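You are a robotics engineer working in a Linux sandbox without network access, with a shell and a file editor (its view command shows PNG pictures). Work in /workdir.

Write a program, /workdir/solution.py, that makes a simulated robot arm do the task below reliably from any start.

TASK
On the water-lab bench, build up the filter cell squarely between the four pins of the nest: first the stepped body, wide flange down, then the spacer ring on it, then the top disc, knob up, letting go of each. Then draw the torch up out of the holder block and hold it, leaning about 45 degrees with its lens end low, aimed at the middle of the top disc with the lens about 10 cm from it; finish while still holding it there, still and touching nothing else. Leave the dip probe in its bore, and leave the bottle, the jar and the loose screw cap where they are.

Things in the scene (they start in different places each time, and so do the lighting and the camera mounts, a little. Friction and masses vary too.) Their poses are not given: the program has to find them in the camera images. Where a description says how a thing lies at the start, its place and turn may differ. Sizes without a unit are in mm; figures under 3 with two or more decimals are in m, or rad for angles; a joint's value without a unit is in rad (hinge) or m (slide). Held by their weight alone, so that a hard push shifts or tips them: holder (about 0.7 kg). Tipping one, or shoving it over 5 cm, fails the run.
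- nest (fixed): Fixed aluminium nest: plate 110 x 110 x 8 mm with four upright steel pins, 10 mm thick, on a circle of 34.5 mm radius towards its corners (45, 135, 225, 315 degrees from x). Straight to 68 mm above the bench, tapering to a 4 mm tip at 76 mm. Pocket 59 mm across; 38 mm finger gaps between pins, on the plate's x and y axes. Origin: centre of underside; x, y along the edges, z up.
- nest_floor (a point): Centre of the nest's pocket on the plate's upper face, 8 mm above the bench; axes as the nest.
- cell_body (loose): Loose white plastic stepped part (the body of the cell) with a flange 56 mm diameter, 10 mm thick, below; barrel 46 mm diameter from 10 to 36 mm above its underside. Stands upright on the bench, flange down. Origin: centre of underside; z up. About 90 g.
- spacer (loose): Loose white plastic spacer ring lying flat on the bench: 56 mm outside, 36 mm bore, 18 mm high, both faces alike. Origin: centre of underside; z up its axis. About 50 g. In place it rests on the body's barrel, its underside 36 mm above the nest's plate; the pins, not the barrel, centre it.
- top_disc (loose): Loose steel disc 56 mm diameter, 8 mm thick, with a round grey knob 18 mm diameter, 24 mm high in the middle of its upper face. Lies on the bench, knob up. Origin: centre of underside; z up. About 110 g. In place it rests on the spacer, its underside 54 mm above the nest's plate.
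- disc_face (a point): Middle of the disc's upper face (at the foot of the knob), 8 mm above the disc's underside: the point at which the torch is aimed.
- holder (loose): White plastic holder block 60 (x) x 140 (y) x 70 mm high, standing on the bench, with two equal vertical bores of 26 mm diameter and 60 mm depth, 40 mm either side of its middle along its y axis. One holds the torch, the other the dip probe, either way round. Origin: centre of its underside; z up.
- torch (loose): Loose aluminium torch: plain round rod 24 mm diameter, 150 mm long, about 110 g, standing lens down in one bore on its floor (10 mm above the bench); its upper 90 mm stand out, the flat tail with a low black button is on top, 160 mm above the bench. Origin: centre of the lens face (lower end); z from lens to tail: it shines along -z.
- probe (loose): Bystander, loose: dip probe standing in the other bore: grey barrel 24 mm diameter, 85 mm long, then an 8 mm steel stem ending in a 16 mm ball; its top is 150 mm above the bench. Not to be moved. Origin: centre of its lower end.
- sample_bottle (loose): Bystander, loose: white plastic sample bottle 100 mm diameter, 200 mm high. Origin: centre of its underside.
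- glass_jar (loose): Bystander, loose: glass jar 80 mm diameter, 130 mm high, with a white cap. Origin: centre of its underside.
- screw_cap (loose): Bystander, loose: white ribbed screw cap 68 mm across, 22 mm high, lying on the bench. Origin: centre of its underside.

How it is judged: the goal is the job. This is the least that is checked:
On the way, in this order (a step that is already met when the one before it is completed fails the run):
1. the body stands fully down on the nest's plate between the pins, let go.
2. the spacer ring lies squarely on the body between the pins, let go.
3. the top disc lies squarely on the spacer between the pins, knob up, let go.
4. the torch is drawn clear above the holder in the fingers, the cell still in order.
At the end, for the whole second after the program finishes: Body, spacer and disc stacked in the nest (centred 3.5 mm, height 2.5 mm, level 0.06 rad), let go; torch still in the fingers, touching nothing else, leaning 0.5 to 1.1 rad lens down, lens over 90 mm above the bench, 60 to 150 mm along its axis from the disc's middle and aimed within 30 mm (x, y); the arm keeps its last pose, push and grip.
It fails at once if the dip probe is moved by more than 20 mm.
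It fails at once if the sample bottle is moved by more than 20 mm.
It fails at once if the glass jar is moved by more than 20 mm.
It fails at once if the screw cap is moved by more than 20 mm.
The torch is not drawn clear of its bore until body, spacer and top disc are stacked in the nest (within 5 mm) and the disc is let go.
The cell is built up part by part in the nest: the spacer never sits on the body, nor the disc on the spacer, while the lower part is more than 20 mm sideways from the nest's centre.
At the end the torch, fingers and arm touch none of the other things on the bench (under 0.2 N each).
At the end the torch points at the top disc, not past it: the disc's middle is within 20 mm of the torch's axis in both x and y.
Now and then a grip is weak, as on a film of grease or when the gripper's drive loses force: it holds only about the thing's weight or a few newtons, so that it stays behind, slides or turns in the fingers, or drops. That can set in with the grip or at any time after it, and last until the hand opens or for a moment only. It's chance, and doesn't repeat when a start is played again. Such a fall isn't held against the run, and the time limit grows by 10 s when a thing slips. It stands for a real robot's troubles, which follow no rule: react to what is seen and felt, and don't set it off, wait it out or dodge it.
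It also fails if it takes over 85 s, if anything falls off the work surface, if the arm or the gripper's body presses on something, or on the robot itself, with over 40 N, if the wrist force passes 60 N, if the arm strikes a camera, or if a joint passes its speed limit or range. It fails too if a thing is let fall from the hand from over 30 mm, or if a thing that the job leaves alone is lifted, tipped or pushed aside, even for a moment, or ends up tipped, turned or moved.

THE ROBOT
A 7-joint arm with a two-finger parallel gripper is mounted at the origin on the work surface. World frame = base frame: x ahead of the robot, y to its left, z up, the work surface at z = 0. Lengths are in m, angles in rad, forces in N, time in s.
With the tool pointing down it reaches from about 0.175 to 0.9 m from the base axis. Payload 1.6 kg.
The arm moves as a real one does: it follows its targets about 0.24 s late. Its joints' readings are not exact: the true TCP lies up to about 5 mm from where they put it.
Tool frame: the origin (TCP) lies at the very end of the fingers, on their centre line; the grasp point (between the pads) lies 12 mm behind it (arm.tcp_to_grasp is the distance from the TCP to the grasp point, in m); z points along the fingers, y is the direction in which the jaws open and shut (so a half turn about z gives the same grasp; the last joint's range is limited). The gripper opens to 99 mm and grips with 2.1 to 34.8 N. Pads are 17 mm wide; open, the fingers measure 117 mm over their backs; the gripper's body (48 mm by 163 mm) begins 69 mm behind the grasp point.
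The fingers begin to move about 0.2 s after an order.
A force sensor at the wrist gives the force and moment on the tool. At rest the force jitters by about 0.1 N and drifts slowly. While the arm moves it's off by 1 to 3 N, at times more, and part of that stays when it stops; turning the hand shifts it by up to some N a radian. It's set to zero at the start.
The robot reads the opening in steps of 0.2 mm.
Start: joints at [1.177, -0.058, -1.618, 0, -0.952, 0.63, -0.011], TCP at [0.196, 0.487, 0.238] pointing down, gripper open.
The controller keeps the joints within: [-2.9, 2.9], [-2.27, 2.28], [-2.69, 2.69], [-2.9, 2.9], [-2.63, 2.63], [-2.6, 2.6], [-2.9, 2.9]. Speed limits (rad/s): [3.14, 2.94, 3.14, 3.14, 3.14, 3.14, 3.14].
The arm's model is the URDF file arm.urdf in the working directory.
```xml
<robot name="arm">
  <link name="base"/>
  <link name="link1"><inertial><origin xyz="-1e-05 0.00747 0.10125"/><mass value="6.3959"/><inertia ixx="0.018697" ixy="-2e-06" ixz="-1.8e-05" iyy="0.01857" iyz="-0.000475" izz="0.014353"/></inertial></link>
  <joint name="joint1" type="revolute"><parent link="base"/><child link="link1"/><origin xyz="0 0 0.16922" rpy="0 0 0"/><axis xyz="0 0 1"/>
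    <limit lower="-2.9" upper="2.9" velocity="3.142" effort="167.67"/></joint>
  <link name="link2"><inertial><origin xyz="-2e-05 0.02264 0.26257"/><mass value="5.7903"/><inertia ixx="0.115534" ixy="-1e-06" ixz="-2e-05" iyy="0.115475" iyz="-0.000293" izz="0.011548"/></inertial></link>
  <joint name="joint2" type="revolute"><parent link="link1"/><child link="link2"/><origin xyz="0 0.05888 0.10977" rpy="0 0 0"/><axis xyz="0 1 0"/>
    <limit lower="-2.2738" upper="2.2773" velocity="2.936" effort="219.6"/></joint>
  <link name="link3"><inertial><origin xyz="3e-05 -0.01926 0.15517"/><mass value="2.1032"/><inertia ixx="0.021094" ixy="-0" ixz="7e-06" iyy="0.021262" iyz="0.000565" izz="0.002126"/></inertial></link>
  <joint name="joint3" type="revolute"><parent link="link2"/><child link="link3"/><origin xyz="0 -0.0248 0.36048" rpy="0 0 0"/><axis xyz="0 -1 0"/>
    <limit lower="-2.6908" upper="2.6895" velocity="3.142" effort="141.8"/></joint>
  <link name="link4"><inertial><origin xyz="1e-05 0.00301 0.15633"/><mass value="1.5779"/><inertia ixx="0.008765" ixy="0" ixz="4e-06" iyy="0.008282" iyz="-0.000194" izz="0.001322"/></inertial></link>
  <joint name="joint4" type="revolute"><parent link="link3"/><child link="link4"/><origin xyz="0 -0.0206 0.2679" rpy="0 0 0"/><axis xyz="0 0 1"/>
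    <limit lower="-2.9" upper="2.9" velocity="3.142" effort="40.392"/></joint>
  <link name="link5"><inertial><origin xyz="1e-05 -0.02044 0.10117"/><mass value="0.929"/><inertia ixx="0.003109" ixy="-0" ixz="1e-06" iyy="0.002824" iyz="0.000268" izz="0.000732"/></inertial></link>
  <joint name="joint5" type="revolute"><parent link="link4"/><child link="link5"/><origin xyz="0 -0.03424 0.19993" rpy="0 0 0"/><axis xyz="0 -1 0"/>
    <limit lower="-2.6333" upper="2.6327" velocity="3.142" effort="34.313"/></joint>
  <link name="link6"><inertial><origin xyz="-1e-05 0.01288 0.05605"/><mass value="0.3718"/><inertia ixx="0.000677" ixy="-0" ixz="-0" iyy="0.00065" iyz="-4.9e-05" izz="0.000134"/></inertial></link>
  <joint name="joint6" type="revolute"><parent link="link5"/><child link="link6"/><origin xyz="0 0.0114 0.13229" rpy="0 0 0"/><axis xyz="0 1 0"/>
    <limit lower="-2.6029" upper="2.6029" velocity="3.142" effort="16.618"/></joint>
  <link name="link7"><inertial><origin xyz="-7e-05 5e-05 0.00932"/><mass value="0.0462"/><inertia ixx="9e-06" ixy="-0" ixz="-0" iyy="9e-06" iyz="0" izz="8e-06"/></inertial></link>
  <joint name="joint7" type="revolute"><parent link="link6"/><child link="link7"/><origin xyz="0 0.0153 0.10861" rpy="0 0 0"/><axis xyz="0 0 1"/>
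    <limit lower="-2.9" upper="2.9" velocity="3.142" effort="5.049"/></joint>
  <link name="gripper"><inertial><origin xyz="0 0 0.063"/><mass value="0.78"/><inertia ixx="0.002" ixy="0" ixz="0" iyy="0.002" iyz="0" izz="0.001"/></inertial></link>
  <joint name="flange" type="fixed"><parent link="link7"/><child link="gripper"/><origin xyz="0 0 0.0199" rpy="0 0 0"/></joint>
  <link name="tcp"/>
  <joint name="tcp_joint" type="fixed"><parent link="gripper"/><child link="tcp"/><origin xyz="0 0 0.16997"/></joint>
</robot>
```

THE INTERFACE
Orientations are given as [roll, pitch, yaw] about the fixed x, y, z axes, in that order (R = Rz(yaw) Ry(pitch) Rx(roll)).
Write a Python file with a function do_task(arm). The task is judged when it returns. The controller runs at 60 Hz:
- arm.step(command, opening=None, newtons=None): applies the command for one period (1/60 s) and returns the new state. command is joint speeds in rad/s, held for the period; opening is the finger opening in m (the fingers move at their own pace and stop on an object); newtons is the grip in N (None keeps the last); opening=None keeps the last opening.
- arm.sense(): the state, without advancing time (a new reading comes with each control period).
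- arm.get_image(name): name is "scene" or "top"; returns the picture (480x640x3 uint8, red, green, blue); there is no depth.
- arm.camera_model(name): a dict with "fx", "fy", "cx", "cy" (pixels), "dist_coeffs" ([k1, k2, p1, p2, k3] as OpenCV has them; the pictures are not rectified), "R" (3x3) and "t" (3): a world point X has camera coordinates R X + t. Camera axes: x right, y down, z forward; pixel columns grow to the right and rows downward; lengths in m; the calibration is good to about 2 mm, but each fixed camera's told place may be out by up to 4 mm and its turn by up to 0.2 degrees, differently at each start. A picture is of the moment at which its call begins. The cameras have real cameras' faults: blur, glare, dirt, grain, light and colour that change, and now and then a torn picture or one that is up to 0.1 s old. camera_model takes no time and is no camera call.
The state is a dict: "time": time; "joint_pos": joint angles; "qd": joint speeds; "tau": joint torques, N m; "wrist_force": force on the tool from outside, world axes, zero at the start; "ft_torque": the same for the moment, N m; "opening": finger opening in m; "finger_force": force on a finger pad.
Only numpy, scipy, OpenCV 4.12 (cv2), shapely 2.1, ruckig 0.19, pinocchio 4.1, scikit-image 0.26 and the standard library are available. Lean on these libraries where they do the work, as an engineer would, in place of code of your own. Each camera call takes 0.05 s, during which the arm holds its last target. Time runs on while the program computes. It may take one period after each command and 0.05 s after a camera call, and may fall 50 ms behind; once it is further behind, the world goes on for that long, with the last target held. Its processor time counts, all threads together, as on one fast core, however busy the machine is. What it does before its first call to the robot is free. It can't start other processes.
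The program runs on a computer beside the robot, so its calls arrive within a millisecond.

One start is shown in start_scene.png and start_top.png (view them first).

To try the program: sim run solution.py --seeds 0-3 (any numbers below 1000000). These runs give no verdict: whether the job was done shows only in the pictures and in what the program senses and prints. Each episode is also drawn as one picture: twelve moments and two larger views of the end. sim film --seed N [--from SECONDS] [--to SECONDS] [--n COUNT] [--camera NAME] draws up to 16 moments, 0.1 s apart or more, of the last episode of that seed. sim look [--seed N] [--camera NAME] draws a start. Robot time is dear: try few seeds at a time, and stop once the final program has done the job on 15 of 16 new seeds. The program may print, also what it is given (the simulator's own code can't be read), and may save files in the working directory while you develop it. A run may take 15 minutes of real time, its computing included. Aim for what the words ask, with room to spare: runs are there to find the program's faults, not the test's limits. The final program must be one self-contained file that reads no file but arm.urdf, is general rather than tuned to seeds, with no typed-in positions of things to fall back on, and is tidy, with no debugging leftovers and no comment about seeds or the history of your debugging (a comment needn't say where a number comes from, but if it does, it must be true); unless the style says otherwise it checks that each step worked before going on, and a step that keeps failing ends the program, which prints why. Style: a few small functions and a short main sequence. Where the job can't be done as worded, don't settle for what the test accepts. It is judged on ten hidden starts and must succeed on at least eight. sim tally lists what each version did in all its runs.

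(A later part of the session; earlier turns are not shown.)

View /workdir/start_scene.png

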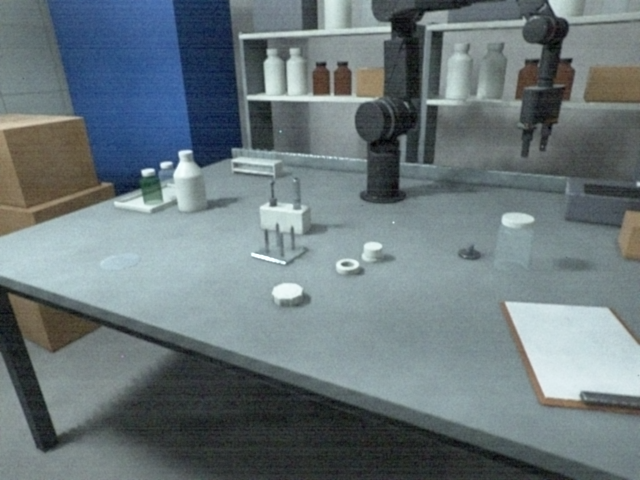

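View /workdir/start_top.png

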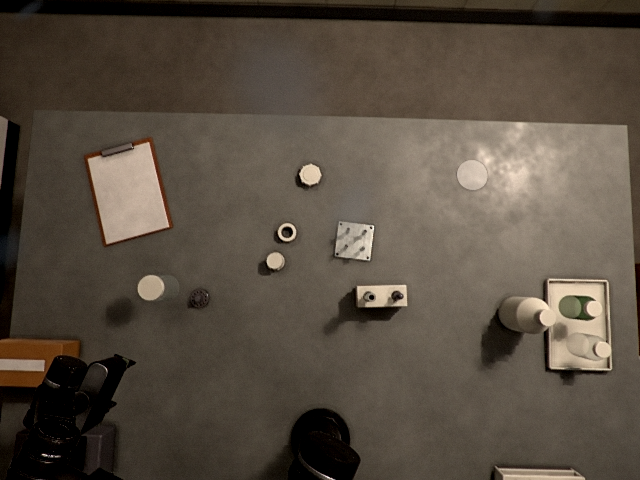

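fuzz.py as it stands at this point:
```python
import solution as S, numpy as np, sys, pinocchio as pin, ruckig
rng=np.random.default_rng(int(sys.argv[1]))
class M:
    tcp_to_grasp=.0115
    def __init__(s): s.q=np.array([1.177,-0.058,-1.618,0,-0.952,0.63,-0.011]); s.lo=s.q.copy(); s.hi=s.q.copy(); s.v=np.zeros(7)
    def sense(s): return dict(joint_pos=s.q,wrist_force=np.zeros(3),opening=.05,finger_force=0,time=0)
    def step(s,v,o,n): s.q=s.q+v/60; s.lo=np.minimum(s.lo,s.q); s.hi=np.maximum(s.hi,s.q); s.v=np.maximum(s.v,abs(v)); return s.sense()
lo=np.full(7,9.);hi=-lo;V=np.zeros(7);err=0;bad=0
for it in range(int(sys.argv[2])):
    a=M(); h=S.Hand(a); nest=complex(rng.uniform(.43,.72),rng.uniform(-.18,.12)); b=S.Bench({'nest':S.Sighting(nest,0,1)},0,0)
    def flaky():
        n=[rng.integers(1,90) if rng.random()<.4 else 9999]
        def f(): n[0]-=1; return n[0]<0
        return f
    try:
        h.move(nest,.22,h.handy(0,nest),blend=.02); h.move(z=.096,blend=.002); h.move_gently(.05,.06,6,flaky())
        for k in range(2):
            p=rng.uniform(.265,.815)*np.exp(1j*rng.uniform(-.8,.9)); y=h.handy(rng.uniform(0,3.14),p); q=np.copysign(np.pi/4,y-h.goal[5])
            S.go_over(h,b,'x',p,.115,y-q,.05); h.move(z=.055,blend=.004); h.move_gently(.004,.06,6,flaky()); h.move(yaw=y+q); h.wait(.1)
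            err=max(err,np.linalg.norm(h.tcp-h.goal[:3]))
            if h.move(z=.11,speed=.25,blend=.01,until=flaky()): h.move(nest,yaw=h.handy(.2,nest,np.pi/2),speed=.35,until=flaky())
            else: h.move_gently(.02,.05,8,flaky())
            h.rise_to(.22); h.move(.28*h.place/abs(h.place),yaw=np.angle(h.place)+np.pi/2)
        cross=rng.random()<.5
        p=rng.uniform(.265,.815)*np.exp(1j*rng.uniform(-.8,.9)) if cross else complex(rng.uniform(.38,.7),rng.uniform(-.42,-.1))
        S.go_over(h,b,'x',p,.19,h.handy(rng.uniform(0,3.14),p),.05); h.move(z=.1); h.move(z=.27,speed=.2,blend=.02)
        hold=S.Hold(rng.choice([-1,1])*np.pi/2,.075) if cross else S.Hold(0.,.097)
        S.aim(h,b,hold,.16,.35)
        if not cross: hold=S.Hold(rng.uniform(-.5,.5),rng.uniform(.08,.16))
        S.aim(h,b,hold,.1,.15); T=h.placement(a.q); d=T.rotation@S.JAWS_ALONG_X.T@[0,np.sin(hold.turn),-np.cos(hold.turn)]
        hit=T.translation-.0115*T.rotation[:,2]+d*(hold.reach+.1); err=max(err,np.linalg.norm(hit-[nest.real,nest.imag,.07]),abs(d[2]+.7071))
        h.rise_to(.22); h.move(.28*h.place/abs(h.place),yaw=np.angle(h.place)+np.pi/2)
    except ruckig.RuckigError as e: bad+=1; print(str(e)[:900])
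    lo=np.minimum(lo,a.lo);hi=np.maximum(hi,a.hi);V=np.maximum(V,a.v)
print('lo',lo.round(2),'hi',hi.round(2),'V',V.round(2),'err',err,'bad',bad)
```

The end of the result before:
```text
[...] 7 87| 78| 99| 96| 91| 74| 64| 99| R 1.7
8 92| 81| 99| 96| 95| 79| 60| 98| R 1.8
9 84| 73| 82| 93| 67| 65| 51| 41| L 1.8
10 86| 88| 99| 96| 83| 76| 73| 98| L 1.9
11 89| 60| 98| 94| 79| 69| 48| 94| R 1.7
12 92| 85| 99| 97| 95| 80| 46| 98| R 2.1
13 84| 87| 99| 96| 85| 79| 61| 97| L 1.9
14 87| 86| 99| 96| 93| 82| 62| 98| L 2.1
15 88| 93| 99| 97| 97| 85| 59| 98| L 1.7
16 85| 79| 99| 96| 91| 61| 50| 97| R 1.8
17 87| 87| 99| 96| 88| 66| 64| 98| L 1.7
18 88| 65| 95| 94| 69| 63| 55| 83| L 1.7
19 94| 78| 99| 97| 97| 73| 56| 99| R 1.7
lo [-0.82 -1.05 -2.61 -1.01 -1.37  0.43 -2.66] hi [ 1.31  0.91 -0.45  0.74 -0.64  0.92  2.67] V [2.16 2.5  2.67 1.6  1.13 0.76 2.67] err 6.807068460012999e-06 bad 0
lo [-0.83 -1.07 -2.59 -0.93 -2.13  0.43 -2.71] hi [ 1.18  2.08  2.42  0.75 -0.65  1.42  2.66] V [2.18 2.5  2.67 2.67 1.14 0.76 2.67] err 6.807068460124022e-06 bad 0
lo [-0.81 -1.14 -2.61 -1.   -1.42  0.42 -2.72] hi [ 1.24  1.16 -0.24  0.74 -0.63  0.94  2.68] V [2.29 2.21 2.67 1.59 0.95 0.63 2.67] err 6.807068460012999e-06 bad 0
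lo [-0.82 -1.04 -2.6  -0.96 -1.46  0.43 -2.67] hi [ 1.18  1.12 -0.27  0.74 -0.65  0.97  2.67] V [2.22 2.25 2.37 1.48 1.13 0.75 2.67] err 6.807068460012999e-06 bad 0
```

```bash
cd /workdir; cat > t8.py <<'E'
import sys; sys.argv=['',0,0]; exec(open('fuzz.py').read().split('lo=np.full')[0].replace('int(sys.argv[1])','0'))
for z in (.004,.115,.22,.27):
    a=M(); h=S.Hand(a); h.move(.5+0j,z,np.pi/2); o=[]
    for r in (.26,.75,.8,.82,.84,.86,.88):
        h.move(r+0j,speed=.1); o.append((r,round(a.q[2],2)))
    print(z,[(r,float(q)) for r,q in o])
E
python3 t8.py
```

```text
0.004 [(0.26, -2.62), (0.75, -1.14), (0.8, -0.92), (0.82, -0.81), (0.84, -0.7), (0.86, -0.56), (0.88, -0.39)]
0.115 [(0.26, -2.45), (0.75, -1.05), (0.8, -0.81), (0.82, -0.69), (0.84, -0.56), (0.86, -0.4), (0.88, -0.13)]
0.22 [(0.26, -2.22), (0.75, -0.88), (0.8, -0.6), (0.82, -0.46), (0.84, -0.26), (0.86, 0.07), (0.88, 0.11)]
0.27 [(0.26, -2.11), (0.75, -0.76), (0.8, -0.45), (0.82, -0.25), (0.84, 0.08), (0.86, 0.12), (0.88, 0.08)]
```

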